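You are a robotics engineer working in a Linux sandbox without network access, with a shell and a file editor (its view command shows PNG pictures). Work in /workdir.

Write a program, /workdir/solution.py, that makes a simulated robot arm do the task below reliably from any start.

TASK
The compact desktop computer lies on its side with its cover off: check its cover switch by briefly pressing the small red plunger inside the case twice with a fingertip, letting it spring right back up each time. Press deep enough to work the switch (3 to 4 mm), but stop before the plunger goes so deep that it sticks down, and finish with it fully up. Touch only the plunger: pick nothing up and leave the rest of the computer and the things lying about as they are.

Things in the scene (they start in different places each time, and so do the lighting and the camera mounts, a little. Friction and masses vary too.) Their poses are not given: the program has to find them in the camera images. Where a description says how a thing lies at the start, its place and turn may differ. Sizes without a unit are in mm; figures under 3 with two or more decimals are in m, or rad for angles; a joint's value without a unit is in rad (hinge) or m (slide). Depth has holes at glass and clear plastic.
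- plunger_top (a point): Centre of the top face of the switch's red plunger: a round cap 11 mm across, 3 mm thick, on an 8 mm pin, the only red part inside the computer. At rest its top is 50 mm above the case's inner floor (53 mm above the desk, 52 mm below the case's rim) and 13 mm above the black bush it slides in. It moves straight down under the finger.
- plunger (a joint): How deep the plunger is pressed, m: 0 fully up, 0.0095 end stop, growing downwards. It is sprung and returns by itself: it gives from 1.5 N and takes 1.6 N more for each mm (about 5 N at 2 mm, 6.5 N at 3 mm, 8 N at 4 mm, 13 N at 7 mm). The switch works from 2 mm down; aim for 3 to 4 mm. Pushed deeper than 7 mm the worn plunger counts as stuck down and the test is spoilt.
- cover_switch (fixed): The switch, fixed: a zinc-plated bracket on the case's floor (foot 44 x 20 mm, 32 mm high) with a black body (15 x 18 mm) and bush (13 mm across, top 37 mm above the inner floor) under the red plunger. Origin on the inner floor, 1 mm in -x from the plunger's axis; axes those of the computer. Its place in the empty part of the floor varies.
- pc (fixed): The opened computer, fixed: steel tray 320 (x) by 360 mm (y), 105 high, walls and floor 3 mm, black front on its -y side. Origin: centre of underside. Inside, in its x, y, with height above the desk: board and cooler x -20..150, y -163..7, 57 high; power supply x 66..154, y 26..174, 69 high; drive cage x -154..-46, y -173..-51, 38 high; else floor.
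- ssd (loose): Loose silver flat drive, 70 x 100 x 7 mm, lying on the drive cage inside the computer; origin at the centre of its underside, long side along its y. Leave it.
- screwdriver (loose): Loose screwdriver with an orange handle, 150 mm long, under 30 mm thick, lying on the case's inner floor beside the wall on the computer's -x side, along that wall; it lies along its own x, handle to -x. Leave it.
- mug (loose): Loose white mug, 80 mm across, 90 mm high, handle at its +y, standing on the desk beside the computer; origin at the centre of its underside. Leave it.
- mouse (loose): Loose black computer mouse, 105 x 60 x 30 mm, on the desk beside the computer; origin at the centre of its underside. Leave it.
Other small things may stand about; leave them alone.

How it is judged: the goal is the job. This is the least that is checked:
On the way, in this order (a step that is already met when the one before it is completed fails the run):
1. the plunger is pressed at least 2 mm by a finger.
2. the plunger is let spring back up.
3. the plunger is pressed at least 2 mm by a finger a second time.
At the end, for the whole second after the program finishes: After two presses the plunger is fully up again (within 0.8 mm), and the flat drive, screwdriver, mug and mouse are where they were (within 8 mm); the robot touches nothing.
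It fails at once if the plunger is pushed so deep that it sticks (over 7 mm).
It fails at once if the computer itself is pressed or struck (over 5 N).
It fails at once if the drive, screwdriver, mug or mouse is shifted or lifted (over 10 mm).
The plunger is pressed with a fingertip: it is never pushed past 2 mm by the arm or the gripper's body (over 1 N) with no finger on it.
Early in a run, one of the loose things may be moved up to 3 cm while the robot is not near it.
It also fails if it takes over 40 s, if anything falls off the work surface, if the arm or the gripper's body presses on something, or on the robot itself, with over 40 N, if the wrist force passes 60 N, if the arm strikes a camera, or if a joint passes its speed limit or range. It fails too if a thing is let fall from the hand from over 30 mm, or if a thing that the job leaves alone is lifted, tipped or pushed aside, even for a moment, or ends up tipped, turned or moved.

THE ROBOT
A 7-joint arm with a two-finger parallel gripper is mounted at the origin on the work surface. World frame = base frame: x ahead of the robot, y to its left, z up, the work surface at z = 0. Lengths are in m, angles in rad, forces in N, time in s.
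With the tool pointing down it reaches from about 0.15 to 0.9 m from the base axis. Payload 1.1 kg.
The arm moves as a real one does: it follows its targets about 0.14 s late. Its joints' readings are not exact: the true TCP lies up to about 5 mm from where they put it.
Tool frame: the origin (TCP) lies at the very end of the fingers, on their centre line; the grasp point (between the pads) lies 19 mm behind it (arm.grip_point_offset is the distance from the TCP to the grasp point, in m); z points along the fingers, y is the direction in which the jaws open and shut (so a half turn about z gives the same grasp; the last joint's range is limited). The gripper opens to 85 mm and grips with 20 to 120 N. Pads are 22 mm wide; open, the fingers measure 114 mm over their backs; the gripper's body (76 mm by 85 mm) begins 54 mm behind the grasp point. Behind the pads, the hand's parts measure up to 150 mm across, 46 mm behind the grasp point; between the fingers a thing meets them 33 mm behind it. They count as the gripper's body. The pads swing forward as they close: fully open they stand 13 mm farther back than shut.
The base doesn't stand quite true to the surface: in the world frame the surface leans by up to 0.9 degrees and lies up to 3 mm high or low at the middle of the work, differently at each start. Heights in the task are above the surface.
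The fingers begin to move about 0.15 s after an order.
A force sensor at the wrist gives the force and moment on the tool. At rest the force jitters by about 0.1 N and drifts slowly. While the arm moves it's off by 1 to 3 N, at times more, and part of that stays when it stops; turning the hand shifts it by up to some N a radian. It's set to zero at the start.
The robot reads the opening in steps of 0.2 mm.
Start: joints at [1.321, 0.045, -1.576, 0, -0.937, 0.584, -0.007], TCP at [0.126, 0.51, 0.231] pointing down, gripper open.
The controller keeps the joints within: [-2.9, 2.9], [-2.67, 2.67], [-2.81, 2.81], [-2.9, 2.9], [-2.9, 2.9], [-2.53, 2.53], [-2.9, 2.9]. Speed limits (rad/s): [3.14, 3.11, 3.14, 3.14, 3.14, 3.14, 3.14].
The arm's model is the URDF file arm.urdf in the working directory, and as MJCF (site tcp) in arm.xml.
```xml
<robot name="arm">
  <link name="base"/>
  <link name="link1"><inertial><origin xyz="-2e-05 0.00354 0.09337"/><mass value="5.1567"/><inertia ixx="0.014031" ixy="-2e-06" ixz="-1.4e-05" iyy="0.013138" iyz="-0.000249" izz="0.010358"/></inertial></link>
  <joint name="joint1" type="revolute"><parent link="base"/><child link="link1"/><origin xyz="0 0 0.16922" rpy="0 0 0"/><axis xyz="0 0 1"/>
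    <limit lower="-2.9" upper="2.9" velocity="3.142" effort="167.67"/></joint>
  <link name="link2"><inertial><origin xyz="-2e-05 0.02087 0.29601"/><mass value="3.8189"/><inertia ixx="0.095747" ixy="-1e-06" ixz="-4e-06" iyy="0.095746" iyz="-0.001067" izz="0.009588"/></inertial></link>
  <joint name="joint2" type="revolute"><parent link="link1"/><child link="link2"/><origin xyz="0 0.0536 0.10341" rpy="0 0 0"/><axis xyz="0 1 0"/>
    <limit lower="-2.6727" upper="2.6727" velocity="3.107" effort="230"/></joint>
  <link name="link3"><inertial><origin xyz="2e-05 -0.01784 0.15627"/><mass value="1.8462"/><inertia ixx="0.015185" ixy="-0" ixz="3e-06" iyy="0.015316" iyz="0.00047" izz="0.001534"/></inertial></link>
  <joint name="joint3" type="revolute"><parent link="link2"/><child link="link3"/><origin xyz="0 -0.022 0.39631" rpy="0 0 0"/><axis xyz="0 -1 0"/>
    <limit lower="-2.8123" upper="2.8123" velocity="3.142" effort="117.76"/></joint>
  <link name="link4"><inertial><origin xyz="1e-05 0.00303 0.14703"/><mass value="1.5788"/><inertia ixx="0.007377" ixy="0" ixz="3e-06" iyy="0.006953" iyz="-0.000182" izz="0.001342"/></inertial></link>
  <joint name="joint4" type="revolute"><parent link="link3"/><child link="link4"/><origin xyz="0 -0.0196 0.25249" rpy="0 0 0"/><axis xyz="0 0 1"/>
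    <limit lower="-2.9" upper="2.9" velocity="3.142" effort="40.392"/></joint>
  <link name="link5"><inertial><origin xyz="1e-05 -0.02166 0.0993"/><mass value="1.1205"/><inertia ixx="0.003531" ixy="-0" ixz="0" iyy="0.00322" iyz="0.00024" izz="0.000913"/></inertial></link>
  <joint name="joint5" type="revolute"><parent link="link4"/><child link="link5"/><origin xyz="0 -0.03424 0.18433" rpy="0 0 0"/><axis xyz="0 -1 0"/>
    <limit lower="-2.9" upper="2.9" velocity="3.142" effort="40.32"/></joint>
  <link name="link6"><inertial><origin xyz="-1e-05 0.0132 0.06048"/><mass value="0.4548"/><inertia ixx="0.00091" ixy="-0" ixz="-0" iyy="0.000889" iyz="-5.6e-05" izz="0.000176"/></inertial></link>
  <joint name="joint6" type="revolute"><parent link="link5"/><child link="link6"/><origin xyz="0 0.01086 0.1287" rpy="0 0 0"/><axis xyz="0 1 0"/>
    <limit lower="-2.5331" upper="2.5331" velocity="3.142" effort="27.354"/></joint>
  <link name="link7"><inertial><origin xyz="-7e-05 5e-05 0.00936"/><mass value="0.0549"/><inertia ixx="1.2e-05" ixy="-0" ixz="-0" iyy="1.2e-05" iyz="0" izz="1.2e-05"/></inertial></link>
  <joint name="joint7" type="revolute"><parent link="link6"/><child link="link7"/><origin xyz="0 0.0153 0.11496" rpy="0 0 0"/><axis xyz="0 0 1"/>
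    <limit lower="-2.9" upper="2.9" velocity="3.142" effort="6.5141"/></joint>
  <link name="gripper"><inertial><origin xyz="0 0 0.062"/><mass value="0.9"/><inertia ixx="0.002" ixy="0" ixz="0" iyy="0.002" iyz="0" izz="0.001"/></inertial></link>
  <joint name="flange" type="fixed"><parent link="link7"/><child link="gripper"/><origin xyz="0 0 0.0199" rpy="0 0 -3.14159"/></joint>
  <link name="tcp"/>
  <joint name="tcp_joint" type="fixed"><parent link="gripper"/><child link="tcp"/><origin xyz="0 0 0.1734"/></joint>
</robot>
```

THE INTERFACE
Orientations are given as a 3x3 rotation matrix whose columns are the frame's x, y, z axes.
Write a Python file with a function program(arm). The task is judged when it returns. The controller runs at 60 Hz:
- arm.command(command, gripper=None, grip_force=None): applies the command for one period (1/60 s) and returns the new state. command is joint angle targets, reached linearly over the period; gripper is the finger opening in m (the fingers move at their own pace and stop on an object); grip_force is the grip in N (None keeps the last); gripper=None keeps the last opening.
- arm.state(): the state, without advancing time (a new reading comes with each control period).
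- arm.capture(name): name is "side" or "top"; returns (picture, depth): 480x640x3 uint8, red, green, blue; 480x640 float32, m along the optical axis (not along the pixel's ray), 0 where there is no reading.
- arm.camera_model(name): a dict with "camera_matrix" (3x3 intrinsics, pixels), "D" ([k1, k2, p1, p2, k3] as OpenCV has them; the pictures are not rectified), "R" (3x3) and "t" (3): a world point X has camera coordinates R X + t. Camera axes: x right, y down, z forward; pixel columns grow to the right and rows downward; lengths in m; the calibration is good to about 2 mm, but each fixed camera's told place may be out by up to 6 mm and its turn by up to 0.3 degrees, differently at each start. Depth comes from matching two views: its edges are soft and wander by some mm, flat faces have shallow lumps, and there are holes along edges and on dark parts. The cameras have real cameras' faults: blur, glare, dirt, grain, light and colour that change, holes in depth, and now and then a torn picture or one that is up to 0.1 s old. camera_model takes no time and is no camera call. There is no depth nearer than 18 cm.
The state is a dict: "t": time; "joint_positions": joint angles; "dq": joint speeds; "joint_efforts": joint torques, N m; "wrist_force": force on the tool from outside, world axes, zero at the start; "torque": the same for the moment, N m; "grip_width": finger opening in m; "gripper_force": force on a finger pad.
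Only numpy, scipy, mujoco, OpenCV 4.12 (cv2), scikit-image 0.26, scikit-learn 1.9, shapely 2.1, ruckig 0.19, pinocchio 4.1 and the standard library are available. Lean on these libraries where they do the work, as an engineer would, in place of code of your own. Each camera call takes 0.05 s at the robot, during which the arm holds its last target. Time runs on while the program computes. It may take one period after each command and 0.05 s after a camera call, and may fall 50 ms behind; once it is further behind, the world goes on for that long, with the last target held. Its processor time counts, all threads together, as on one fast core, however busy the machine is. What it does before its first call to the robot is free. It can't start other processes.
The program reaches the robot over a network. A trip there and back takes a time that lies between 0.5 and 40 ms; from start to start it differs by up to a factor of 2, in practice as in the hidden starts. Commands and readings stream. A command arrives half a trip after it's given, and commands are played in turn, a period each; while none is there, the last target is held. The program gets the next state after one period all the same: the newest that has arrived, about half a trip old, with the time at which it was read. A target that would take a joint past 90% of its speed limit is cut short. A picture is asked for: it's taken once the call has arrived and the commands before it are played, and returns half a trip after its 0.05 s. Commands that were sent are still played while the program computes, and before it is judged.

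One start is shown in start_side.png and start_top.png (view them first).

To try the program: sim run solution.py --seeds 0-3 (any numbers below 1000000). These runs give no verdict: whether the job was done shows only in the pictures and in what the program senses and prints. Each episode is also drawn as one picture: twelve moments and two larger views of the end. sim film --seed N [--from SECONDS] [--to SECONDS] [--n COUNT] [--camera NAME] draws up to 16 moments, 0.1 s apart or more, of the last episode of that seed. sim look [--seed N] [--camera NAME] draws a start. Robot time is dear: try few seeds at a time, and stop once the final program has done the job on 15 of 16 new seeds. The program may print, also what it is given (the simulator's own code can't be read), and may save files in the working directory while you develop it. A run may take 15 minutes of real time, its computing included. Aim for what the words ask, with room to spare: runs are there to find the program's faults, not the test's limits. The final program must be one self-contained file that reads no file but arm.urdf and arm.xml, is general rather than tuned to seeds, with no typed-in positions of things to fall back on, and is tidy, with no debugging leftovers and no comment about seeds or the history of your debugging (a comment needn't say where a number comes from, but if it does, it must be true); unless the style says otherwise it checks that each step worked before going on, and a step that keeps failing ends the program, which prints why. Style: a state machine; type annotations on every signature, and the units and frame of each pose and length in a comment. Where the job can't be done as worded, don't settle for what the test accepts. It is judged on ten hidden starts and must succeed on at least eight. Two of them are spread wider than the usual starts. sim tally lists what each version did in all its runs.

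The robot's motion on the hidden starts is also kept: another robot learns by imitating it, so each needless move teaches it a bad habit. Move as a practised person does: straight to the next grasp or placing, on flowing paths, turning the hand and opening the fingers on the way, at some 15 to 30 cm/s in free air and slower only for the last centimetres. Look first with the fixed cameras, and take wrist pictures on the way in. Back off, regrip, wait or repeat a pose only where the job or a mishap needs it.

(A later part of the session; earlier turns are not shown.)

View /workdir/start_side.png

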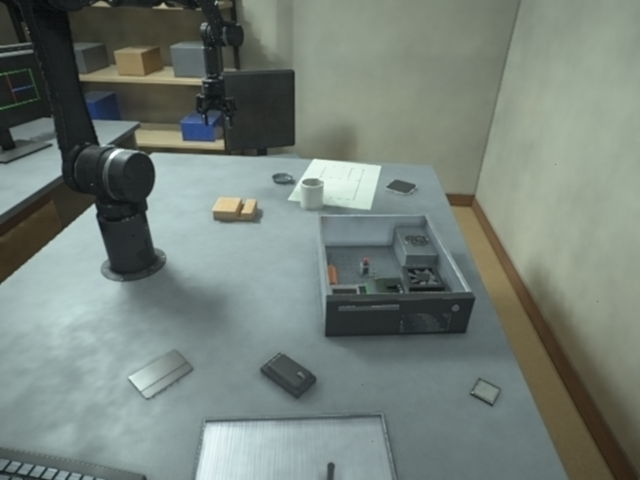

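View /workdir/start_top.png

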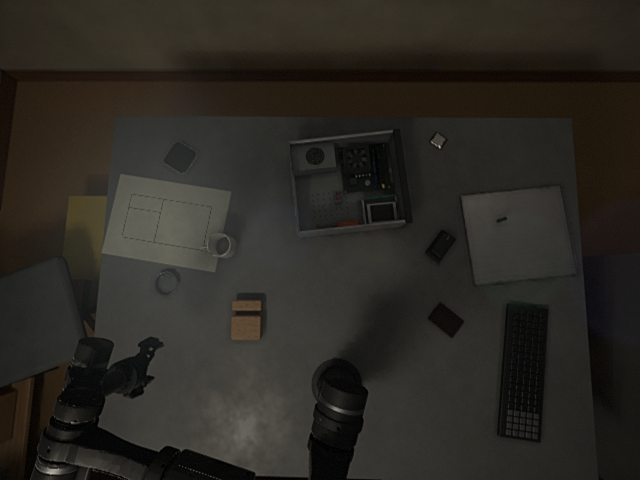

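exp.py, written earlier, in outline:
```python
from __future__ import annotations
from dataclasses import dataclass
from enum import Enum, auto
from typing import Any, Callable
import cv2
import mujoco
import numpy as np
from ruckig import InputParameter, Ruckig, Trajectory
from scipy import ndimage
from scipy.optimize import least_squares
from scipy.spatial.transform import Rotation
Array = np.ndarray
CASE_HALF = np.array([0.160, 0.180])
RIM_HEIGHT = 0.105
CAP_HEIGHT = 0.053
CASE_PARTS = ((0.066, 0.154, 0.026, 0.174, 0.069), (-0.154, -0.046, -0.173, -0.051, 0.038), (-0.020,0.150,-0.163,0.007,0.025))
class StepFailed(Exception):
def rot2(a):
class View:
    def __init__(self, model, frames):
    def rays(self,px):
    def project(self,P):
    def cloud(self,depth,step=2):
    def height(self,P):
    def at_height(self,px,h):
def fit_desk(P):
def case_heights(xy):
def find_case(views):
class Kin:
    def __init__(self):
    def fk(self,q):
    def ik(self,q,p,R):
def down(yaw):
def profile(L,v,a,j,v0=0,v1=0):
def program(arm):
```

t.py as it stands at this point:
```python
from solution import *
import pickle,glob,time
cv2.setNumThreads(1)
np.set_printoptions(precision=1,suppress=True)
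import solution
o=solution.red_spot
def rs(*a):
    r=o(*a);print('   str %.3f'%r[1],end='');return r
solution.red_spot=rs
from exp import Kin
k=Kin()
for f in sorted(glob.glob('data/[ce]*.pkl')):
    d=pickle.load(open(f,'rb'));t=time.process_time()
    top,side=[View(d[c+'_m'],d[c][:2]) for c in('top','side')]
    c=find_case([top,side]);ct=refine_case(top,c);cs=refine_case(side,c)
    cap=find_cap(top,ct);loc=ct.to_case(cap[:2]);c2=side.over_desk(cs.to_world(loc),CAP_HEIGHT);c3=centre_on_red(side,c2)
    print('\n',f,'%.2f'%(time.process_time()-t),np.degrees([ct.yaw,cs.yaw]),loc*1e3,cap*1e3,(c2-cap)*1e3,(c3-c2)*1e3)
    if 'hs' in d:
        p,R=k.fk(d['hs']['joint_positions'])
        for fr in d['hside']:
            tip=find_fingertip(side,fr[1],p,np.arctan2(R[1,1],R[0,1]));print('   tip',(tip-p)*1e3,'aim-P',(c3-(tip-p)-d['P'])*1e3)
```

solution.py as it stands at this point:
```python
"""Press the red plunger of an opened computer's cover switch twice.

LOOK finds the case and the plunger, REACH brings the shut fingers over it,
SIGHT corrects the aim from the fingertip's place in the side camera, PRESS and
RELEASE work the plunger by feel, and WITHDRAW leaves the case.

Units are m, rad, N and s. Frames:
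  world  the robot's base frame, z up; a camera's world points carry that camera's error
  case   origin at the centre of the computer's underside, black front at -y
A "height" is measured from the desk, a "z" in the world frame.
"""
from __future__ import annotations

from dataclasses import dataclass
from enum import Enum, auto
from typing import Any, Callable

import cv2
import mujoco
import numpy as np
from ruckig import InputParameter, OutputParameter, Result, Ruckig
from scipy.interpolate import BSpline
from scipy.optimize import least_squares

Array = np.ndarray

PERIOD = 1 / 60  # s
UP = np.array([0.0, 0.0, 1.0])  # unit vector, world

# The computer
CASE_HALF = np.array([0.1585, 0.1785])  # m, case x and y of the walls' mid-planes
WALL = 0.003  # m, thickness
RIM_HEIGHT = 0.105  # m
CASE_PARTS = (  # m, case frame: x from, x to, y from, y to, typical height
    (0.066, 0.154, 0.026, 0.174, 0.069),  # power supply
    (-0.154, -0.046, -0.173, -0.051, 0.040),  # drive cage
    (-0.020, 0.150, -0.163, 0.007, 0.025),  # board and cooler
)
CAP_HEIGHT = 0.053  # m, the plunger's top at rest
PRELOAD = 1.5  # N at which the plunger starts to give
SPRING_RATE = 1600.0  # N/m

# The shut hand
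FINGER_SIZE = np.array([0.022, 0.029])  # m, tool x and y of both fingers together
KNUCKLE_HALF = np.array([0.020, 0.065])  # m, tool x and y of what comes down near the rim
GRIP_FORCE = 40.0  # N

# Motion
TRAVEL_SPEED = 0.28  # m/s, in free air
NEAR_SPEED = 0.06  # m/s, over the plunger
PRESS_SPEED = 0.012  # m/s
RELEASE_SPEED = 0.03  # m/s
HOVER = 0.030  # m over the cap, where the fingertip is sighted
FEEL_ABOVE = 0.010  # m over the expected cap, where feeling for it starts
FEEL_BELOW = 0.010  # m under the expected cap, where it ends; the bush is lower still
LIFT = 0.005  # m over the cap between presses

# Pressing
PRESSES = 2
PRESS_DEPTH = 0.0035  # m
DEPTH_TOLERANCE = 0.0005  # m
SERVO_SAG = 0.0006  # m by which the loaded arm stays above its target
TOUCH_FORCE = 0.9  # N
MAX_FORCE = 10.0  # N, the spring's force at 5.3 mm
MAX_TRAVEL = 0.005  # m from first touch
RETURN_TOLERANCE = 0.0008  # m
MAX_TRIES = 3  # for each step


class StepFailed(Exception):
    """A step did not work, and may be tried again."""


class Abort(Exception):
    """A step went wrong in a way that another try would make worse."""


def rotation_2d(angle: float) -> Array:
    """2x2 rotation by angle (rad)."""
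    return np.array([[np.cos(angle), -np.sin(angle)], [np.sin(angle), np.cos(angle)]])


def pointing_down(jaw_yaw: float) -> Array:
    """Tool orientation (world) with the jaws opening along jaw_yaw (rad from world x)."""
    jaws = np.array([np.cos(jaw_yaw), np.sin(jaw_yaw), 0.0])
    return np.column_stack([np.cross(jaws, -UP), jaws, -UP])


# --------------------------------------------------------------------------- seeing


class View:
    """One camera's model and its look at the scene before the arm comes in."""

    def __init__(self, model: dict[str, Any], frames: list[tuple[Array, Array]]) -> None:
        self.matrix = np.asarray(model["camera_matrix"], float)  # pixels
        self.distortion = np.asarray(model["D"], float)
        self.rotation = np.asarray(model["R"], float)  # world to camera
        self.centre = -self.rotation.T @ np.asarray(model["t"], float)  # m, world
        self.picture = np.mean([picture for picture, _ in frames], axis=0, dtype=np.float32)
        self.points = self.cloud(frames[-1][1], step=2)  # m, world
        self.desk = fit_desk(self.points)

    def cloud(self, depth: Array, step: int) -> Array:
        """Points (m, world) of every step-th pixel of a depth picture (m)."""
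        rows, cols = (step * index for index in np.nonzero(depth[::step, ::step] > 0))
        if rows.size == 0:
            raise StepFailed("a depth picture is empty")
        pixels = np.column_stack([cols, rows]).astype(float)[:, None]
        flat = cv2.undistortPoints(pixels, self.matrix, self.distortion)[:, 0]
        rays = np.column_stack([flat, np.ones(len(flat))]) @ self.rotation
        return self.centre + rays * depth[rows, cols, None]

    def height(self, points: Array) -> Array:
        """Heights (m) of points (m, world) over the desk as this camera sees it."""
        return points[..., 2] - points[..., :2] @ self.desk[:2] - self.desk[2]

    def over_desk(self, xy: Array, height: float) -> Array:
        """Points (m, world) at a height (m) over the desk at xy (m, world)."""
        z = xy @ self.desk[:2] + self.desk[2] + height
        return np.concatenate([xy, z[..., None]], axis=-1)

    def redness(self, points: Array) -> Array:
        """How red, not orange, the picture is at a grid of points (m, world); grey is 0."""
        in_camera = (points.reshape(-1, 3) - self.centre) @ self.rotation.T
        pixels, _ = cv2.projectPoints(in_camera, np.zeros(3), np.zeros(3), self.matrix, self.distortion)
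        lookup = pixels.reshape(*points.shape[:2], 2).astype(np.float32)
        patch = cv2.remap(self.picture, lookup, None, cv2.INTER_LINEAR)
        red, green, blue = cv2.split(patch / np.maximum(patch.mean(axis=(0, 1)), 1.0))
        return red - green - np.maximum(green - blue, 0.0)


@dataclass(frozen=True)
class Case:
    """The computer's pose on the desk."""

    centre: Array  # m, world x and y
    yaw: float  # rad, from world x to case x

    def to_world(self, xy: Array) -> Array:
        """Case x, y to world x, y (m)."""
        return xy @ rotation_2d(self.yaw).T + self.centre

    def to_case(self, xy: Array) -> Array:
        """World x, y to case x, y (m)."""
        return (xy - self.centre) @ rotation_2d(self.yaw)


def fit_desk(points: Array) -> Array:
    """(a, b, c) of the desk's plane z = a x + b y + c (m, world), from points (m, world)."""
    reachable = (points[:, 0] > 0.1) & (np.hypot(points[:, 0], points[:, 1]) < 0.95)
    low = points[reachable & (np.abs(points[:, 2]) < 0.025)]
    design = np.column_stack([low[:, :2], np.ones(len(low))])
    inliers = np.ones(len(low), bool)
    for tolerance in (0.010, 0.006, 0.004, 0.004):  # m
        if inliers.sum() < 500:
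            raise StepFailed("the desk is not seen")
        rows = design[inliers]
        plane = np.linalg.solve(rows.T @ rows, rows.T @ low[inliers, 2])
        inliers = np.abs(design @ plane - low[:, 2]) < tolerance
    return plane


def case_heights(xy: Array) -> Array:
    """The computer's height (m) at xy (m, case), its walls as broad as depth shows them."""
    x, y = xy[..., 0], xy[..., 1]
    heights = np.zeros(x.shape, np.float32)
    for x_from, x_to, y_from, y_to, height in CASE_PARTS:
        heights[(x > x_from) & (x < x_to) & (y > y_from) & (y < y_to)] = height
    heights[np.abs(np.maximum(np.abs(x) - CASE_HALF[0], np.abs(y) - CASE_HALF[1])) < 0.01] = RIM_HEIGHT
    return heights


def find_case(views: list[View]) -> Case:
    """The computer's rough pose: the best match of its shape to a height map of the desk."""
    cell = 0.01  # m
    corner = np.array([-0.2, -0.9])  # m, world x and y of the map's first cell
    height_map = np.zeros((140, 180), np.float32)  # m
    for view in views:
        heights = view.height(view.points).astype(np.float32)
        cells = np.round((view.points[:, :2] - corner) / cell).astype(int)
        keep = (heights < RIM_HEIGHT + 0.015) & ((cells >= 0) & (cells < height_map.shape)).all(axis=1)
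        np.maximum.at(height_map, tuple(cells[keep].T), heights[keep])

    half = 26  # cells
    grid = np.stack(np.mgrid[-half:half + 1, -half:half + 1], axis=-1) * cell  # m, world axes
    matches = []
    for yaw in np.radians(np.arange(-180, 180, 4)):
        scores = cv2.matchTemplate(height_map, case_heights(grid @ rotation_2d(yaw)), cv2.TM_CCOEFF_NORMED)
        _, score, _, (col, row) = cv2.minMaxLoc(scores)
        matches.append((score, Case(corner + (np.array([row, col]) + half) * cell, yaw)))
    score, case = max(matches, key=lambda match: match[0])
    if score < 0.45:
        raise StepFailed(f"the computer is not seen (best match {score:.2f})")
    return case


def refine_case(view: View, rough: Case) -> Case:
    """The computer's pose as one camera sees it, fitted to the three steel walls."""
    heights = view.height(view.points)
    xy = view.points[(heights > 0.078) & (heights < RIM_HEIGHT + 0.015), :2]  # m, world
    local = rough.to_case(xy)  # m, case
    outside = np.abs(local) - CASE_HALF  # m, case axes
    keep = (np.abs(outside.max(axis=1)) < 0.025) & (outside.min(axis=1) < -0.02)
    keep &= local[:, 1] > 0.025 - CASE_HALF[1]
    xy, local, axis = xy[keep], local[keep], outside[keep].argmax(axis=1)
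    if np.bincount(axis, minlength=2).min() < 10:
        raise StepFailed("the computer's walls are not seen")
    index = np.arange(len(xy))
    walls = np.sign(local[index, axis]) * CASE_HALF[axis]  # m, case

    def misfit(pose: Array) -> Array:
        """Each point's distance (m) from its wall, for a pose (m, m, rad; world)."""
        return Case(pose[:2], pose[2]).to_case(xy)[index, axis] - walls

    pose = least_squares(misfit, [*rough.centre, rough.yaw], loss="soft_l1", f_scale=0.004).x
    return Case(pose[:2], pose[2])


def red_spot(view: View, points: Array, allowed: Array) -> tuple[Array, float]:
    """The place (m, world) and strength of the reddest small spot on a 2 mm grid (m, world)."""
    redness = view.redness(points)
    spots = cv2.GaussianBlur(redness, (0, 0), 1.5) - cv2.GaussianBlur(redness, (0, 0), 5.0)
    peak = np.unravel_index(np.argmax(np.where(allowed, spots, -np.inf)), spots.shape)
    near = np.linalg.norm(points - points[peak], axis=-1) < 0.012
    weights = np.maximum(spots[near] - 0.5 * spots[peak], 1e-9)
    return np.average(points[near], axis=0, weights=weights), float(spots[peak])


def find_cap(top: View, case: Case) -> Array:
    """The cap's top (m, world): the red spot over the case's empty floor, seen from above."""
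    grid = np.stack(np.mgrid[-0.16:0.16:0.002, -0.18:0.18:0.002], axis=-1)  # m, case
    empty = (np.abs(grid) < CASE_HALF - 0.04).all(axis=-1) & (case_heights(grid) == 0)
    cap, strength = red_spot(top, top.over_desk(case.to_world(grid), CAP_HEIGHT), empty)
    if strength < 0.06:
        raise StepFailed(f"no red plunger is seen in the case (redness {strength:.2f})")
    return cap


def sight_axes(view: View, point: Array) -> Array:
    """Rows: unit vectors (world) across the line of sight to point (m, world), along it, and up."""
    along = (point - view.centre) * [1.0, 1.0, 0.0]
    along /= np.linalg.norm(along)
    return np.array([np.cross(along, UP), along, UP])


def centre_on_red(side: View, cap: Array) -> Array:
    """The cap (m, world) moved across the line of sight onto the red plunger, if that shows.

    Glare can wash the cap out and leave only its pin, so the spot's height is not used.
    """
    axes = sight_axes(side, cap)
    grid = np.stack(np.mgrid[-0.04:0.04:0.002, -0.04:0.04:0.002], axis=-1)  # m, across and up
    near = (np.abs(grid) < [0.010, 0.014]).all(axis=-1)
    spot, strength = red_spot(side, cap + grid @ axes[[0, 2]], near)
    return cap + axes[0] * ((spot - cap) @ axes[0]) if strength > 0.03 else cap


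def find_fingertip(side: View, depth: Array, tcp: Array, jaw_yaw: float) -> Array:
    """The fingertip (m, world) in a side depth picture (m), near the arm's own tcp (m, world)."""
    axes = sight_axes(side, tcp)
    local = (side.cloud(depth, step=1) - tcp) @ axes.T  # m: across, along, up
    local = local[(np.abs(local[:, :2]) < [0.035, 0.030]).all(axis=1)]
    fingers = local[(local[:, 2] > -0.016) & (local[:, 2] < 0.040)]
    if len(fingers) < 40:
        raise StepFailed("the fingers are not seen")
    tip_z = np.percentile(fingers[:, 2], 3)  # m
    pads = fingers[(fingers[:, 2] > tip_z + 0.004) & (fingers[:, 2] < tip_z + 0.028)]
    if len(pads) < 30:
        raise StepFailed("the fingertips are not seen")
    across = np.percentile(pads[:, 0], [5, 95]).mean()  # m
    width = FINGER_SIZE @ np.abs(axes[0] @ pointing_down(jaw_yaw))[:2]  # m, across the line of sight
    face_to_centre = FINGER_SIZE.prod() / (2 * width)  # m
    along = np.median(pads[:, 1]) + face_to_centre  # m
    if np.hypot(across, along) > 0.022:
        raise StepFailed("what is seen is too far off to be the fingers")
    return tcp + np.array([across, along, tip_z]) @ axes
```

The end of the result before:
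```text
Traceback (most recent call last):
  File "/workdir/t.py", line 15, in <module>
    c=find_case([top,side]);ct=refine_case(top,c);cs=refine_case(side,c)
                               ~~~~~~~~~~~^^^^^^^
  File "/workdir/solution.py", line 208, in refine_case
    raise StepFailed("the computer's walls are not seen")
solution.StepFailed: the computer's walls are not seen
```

```bash
cd /workdir; cat > t2.py <<'E'
from solution import *
import pickle,glob
ims=[]
for f in sorted(glob.glob('data/c*.pkl')):
    d=pickle.load(open(f,'rb'))
    V=[View(d[c+'_m'],d[c][:2]) for c in('top','side')]
    c=find_case(V);print(c);r=[]
    for v in V:
        P=v.cloud(d['top' if v is V[0] else 'side'][1][1],1)
        im=np.zeros((460,460,3),np.uint8);h=v.height(P);l=c.to_case(P[:,:2]);ok=(np.abs(l)<.229).all(1)&(h>.045)
        cv2.rectangle(im,(70,50),(390,410),(90,90,90))
        col=cv2.applyColorMap(np.clip((h[ok]-.045)/.07*255,0,255).astype(np.uint8)[:,None],cv2.COLORMAP_TURBO)[:,0]
        for p,cc in zip(l[ok]*1e3+230,col):cv2.circle(im,(int(p[0]),int(p[1])),1,cc.tolist(),-1)
        r.append(im)
    ims.append(np.vstack(r))
cv2.imwrite('v.png',np.hstack(ims))
E
python t2.py
```

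View /workdir/v.png

```text
Case(centre=array([ 0.72, -0.01]), yaw=np.float64(-0.06981317007977318))
Case(centre=array([ 0.63, -0.14]), yaw=np.float64(-0.6981317007977318))
Case(centre=array([0.61, 0.01]), yaw=np.float64(-0.06981317007977318))
Case(centre=array([ 0.63, -0.17]), yaw=np.float64(0.06981317007977318))
```

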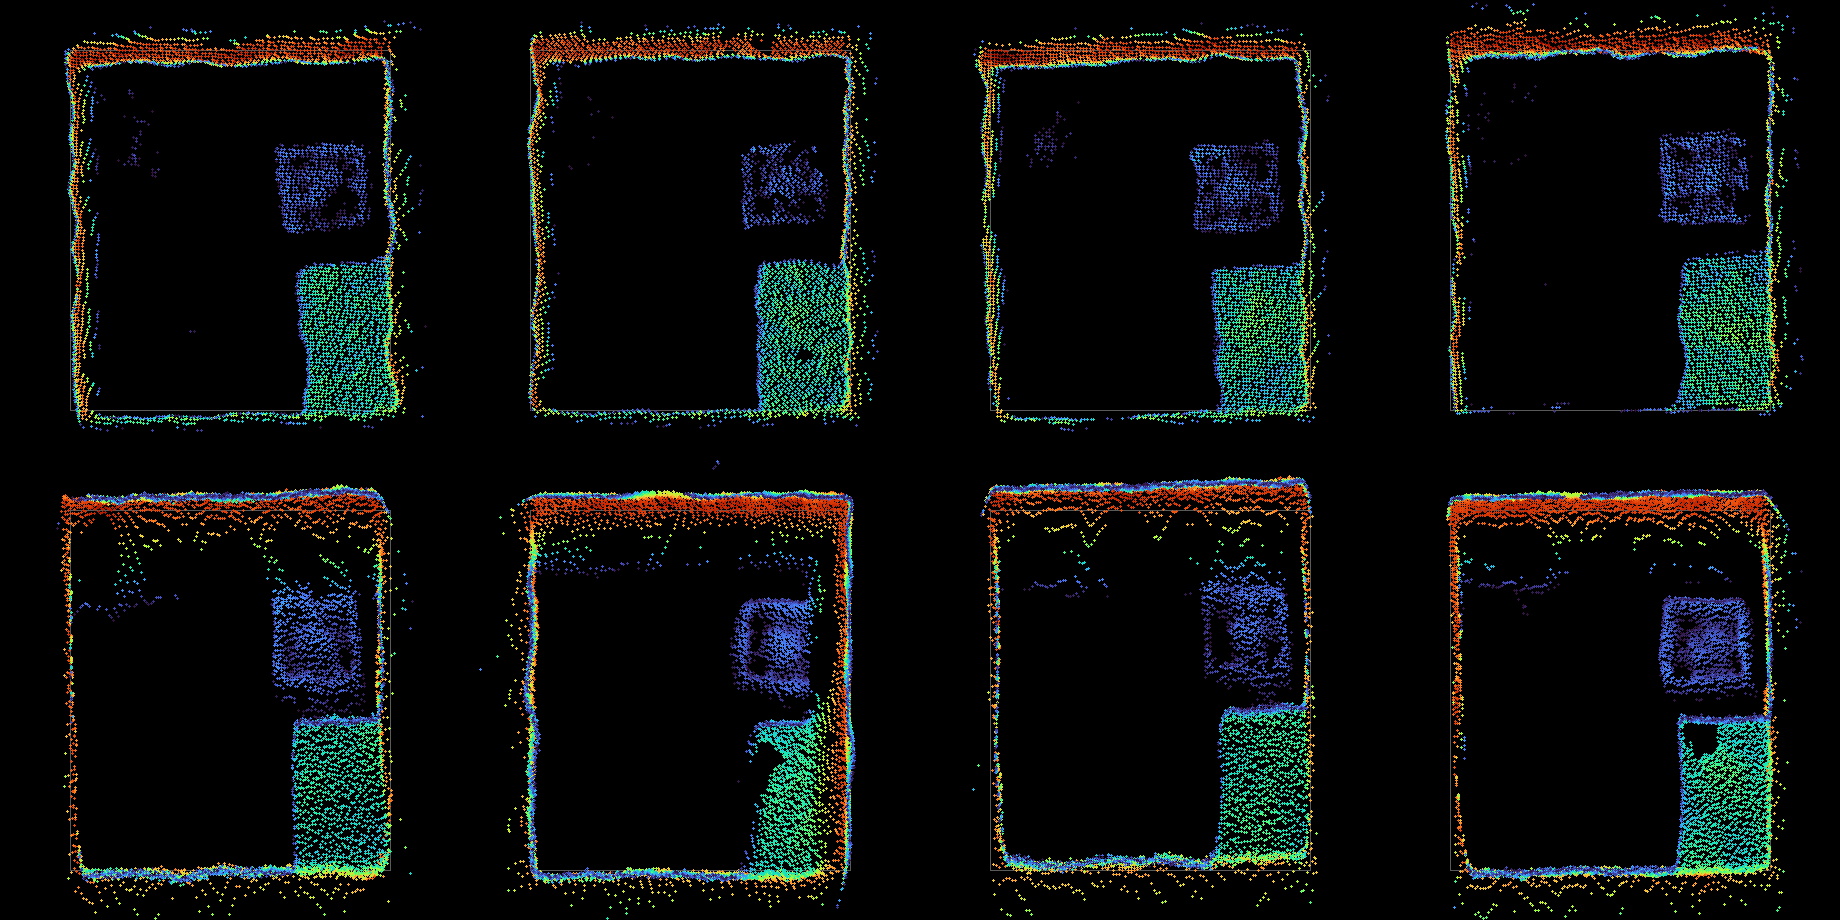

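```bash
cd /workdir; python - <<'E'
s=open('solution.py').read()
a=s.index('def refine_case');b=s.index('    local = rough.to_case(xy)')
s=s[:a]+'''def refine_case(views: list[View], rough: Case) -> Case:
    """The computer's pose, fitted to the upper part of its three steel walls."""
    points = np.concatenate([view.points for view in views])  # m, world
    heights = np.concatenate([view.height(view.points) for view in views])  # m
    xy = points[(heights > 0.078) & (heights < RIM_HEIGHT + 0.015), :2]  # m, world
'''+s[b:]
a=s.index('def centre_on_red');b=s.index('def find_fingertip')
s=s[:a]+'''def find_cap_from_side(side: View, expected: Array) -> Array | None:
    """The cap's top (m, world) as the side camera sees it, near expected (m, world); None if hidden."""
    axes = sight_axes(side, expected)
    grid = np.stack(np.mgrid[-0.05:0.05:0.002, -0.05:0.05:0.002], axis=-1)  # m, across and up
    near = (np.abs(grid) < 0.022).all(axis=-1)
    spot, strength = red_spot(side, expected + grid @ axes[[0, 2]], near)
    if strength < 0.03:
        return None
    drop = side.height(side.centre)  # m
    on_ray = side.centre + (spot - side.centre) * (drop - RED_HEIGHT) / (drop - side.height(spot))
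    return side.over_desk(on_ray[:2], CAP_HEIGHT)


'''+s[b:]
s=s.replace("PRELOAD =","RED_HEIGHT = 0.050  # m, the middle of what shows of cap and pin from the side\nPRELOAD =",1)
open('solution.py','w').write(s)
s=open('t.py').read()
s=s.replace("ct=refine_case(top,c);cs=refine_case(side,c)","ct=cs=refine_case([top,side],c)").replace("c2=side.over_desk(cs.to_world(loc),CAP_HEIGHT);c3=centre_on_red(side,c2)","c2=cap;c3=find_cap_from_side(side,cap)")
open('t.py','w').write(s)
E
python t.py
```

```text
   str 0.396   str 0.101
 data/c014f3d.pkl 0.08 [-5.1 -5.1] [-39.5  97.7] [690.2  95.2  54.2] [0. 0. 0.] [-6.  -4.3  2.5]
   str 0.460   str 0.033
 data/c0ee88a.pkl 0.07 [-39.8 -39.8] [-47.4  75.7] [646.2 -45.9  56.9] [0. 0. 0.] [-1.1  0.7 -6.4]
   str 0.272   str 0.179
 data/cab956e.pkl 0.07 [-5. -5.] [-66.7  66.6] [548.7  77.6  50.9] [0. 0. 0.] [  6.9 -12.8   0.1]
   str 0.479   str 0.134
 data/cc11f91.pkl 0.07 [3.5 3.5] [-70.4  51.2] [ 559.2 -118.5   46.3] [0. 0. 0.] [1.1 3.  1. ]
   str 0.457   str 0.033
 data/e0ee88a.pkl 0.07 [-40.1 -40.1] [-48.4  75. ] [646.2 -45.6  56.9] [0. 0. 0.] [-1.   0.4 -6.3]
   tip [  3.3  13.  -11.9] aim-P [ -4.8 -12.6   5.5]
   tip [ 0.3 12.  -2.6] aim-P [ -1.8 -11.6  -3.8]
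   str 0.271   str 0.179
 data/eab956e.pkl 0.26 [-5. -5.] [-67.1  66.4] [548.6  77.6  50.9] [0. 0. 0.] [  6.9 -12.6  -0.2]
   tip [  0.2   6.1 -11.1] aim-P [  7.1 -18.6  10.9]
Traceback (most recent call last):
  File "/workdir/t.py", line 21, in <module>
    tip=find_fingertip(side,fr[1],p,np.arctan2(R[1,1],R[0,1]));print('   tip',(tip-p)*1e3,'aim-P',(c3-(tip-p)-d['P'])*1e3)
  File "/workdir/solution.py", line 269, in find_fingertip
    raise StepFailed("the fingers are not seen")
solution.StepFailed: the fingers are not seen
```

```bash
cd /workdir; cat > t2.py <<'E'
from solution import *
import pickle,glob
from exp import Kin
k=Kin()
ims=[]
for f in sorted(glob.glob('data/e*.pkl')):
    d=pickle.load(open(f,'rb'));side=View(d['side_m'],d['side']);r=[]
    for fr,s in ((d['hside'][0],'hs'),(d['hside'][1],'hs'),(d['p0'],'ps0')):
        p,R=k.fk(d[s]['joint_positions']);ax=sight_axes(side,p);l=(side.cloud(fr[1],1)-p)@ax.T;l=l[(np.abs(l[:,:2])<.075).all(1)&(l[:,2]<.12)&(l[:,2]>-.075)]*2e3
        for a in(0,1):
            im=np.zeros((400,300,3),np.uint8);cv2.line(im,(150,0),(150,400),(90,90,90));cv2.line(im,(0,250),(300,250),(90,90,90))
            col=cv2.applyColorMap(np.clip(l[:,1-a]*1.5+128,0,255).astype(np.uint8)[:,None],cv2.COLORMAP_TURBO)[:,0]
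            for x,c in zip(l,col):cv2.circle(im,(int(x[a]+150),int(250-x[2])),1,c.tolist(),-1)
            r.append(im)
    ims.append(np.hstack(r))
cv2.imwrite('v.png',np.vstack(ims))
E
python t2.py
```

View /workdir/v.png

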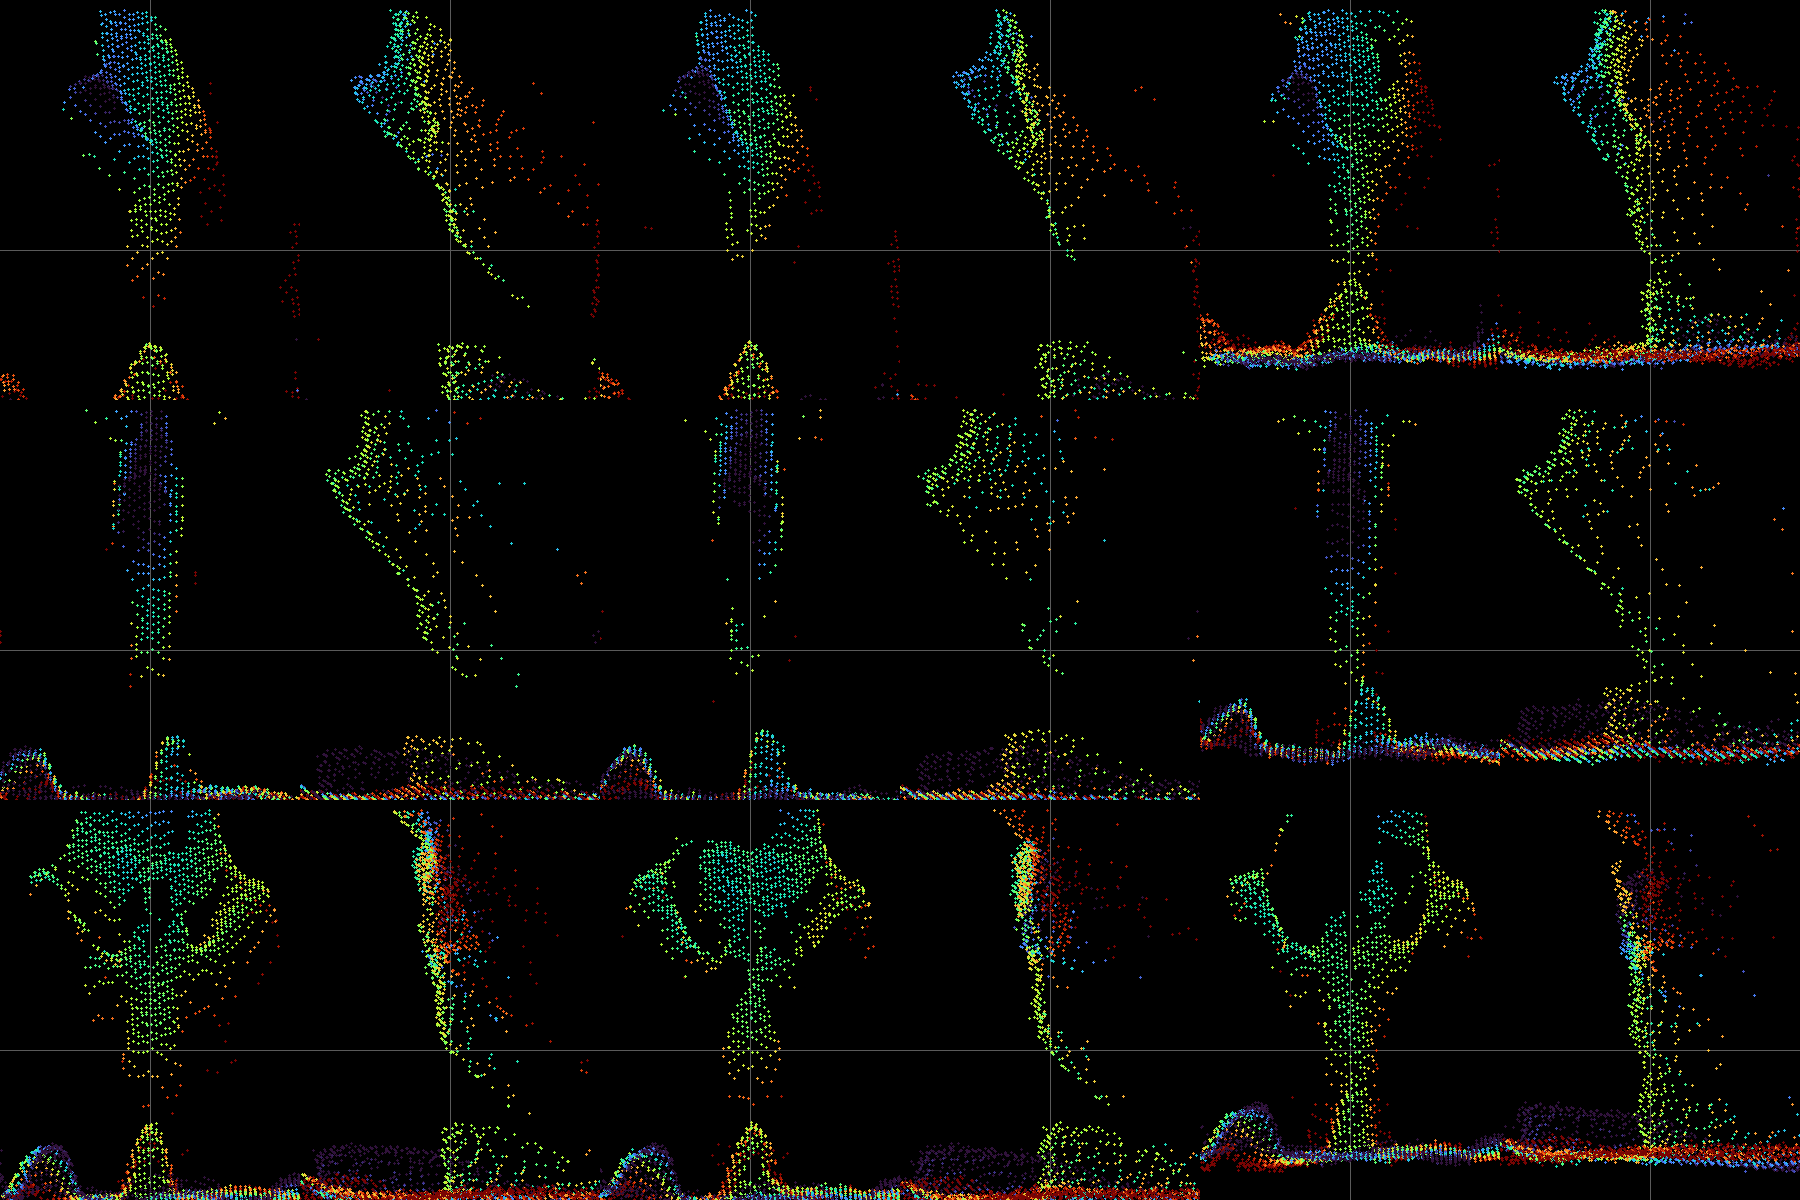

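```bash
cd /workdir; cat > t2.py <<'E'
from solution import *
import pickle,glob
from exp import Kin
k=Kin()
ims=[]
for f in ['data/ec11f91.pkl','data/eab956e.pkl']:
    d=pickle.load(open(f,'rb'));side=View(d['side_m'],d['hside'])
    p,R=k.fk(d['hs']['joint_positions']);ax=sight_axes(side,p)
    g=np.stack(np.mgrid[.15:-.05:-.0002,-.09:.09:.0002],-1);W=p+g@ax[[2,0]]
    px=cv2.projectPoints((W.reshape(-1,3)-side.centre)@side.rotation.T,np.zeros(3),np.zeros(3),side.matrix,side.distortion)[0].reshape(*g.shape).astype(np.float32)
    a=cv2.remap(side.picture,px,None,cv2.INTER_CUBIC);a=(255*np.clip(a/170,0,1)**.6).astype(np.uint8)[...,::-1].copy()
    for x in range(-80,90,20):cv2.line(a,(450+5*x,0),(450+5*x,999),(0,160,0));cv2.putText(a,str(x),(450+5*x,990),0,.5,(0,0,255))
    for z in range(-40,150,20):cv2.line(a,(0,750-5*z),(900,750-5*z),(0,160,0));cv2.putText(a,str(z),(0,750-5*z),0,.5,(0,0,255))
    ims.append(a);print(side.centre-p)
cv2.imwrite('v.png',np.hstack(ims))
E
python t2.py
```

View /workdir/v.png

```text
[-0.01990645 -0.79287667  0.58120661]
[ 0.02921202 -0.99543156  0.59600349]
```

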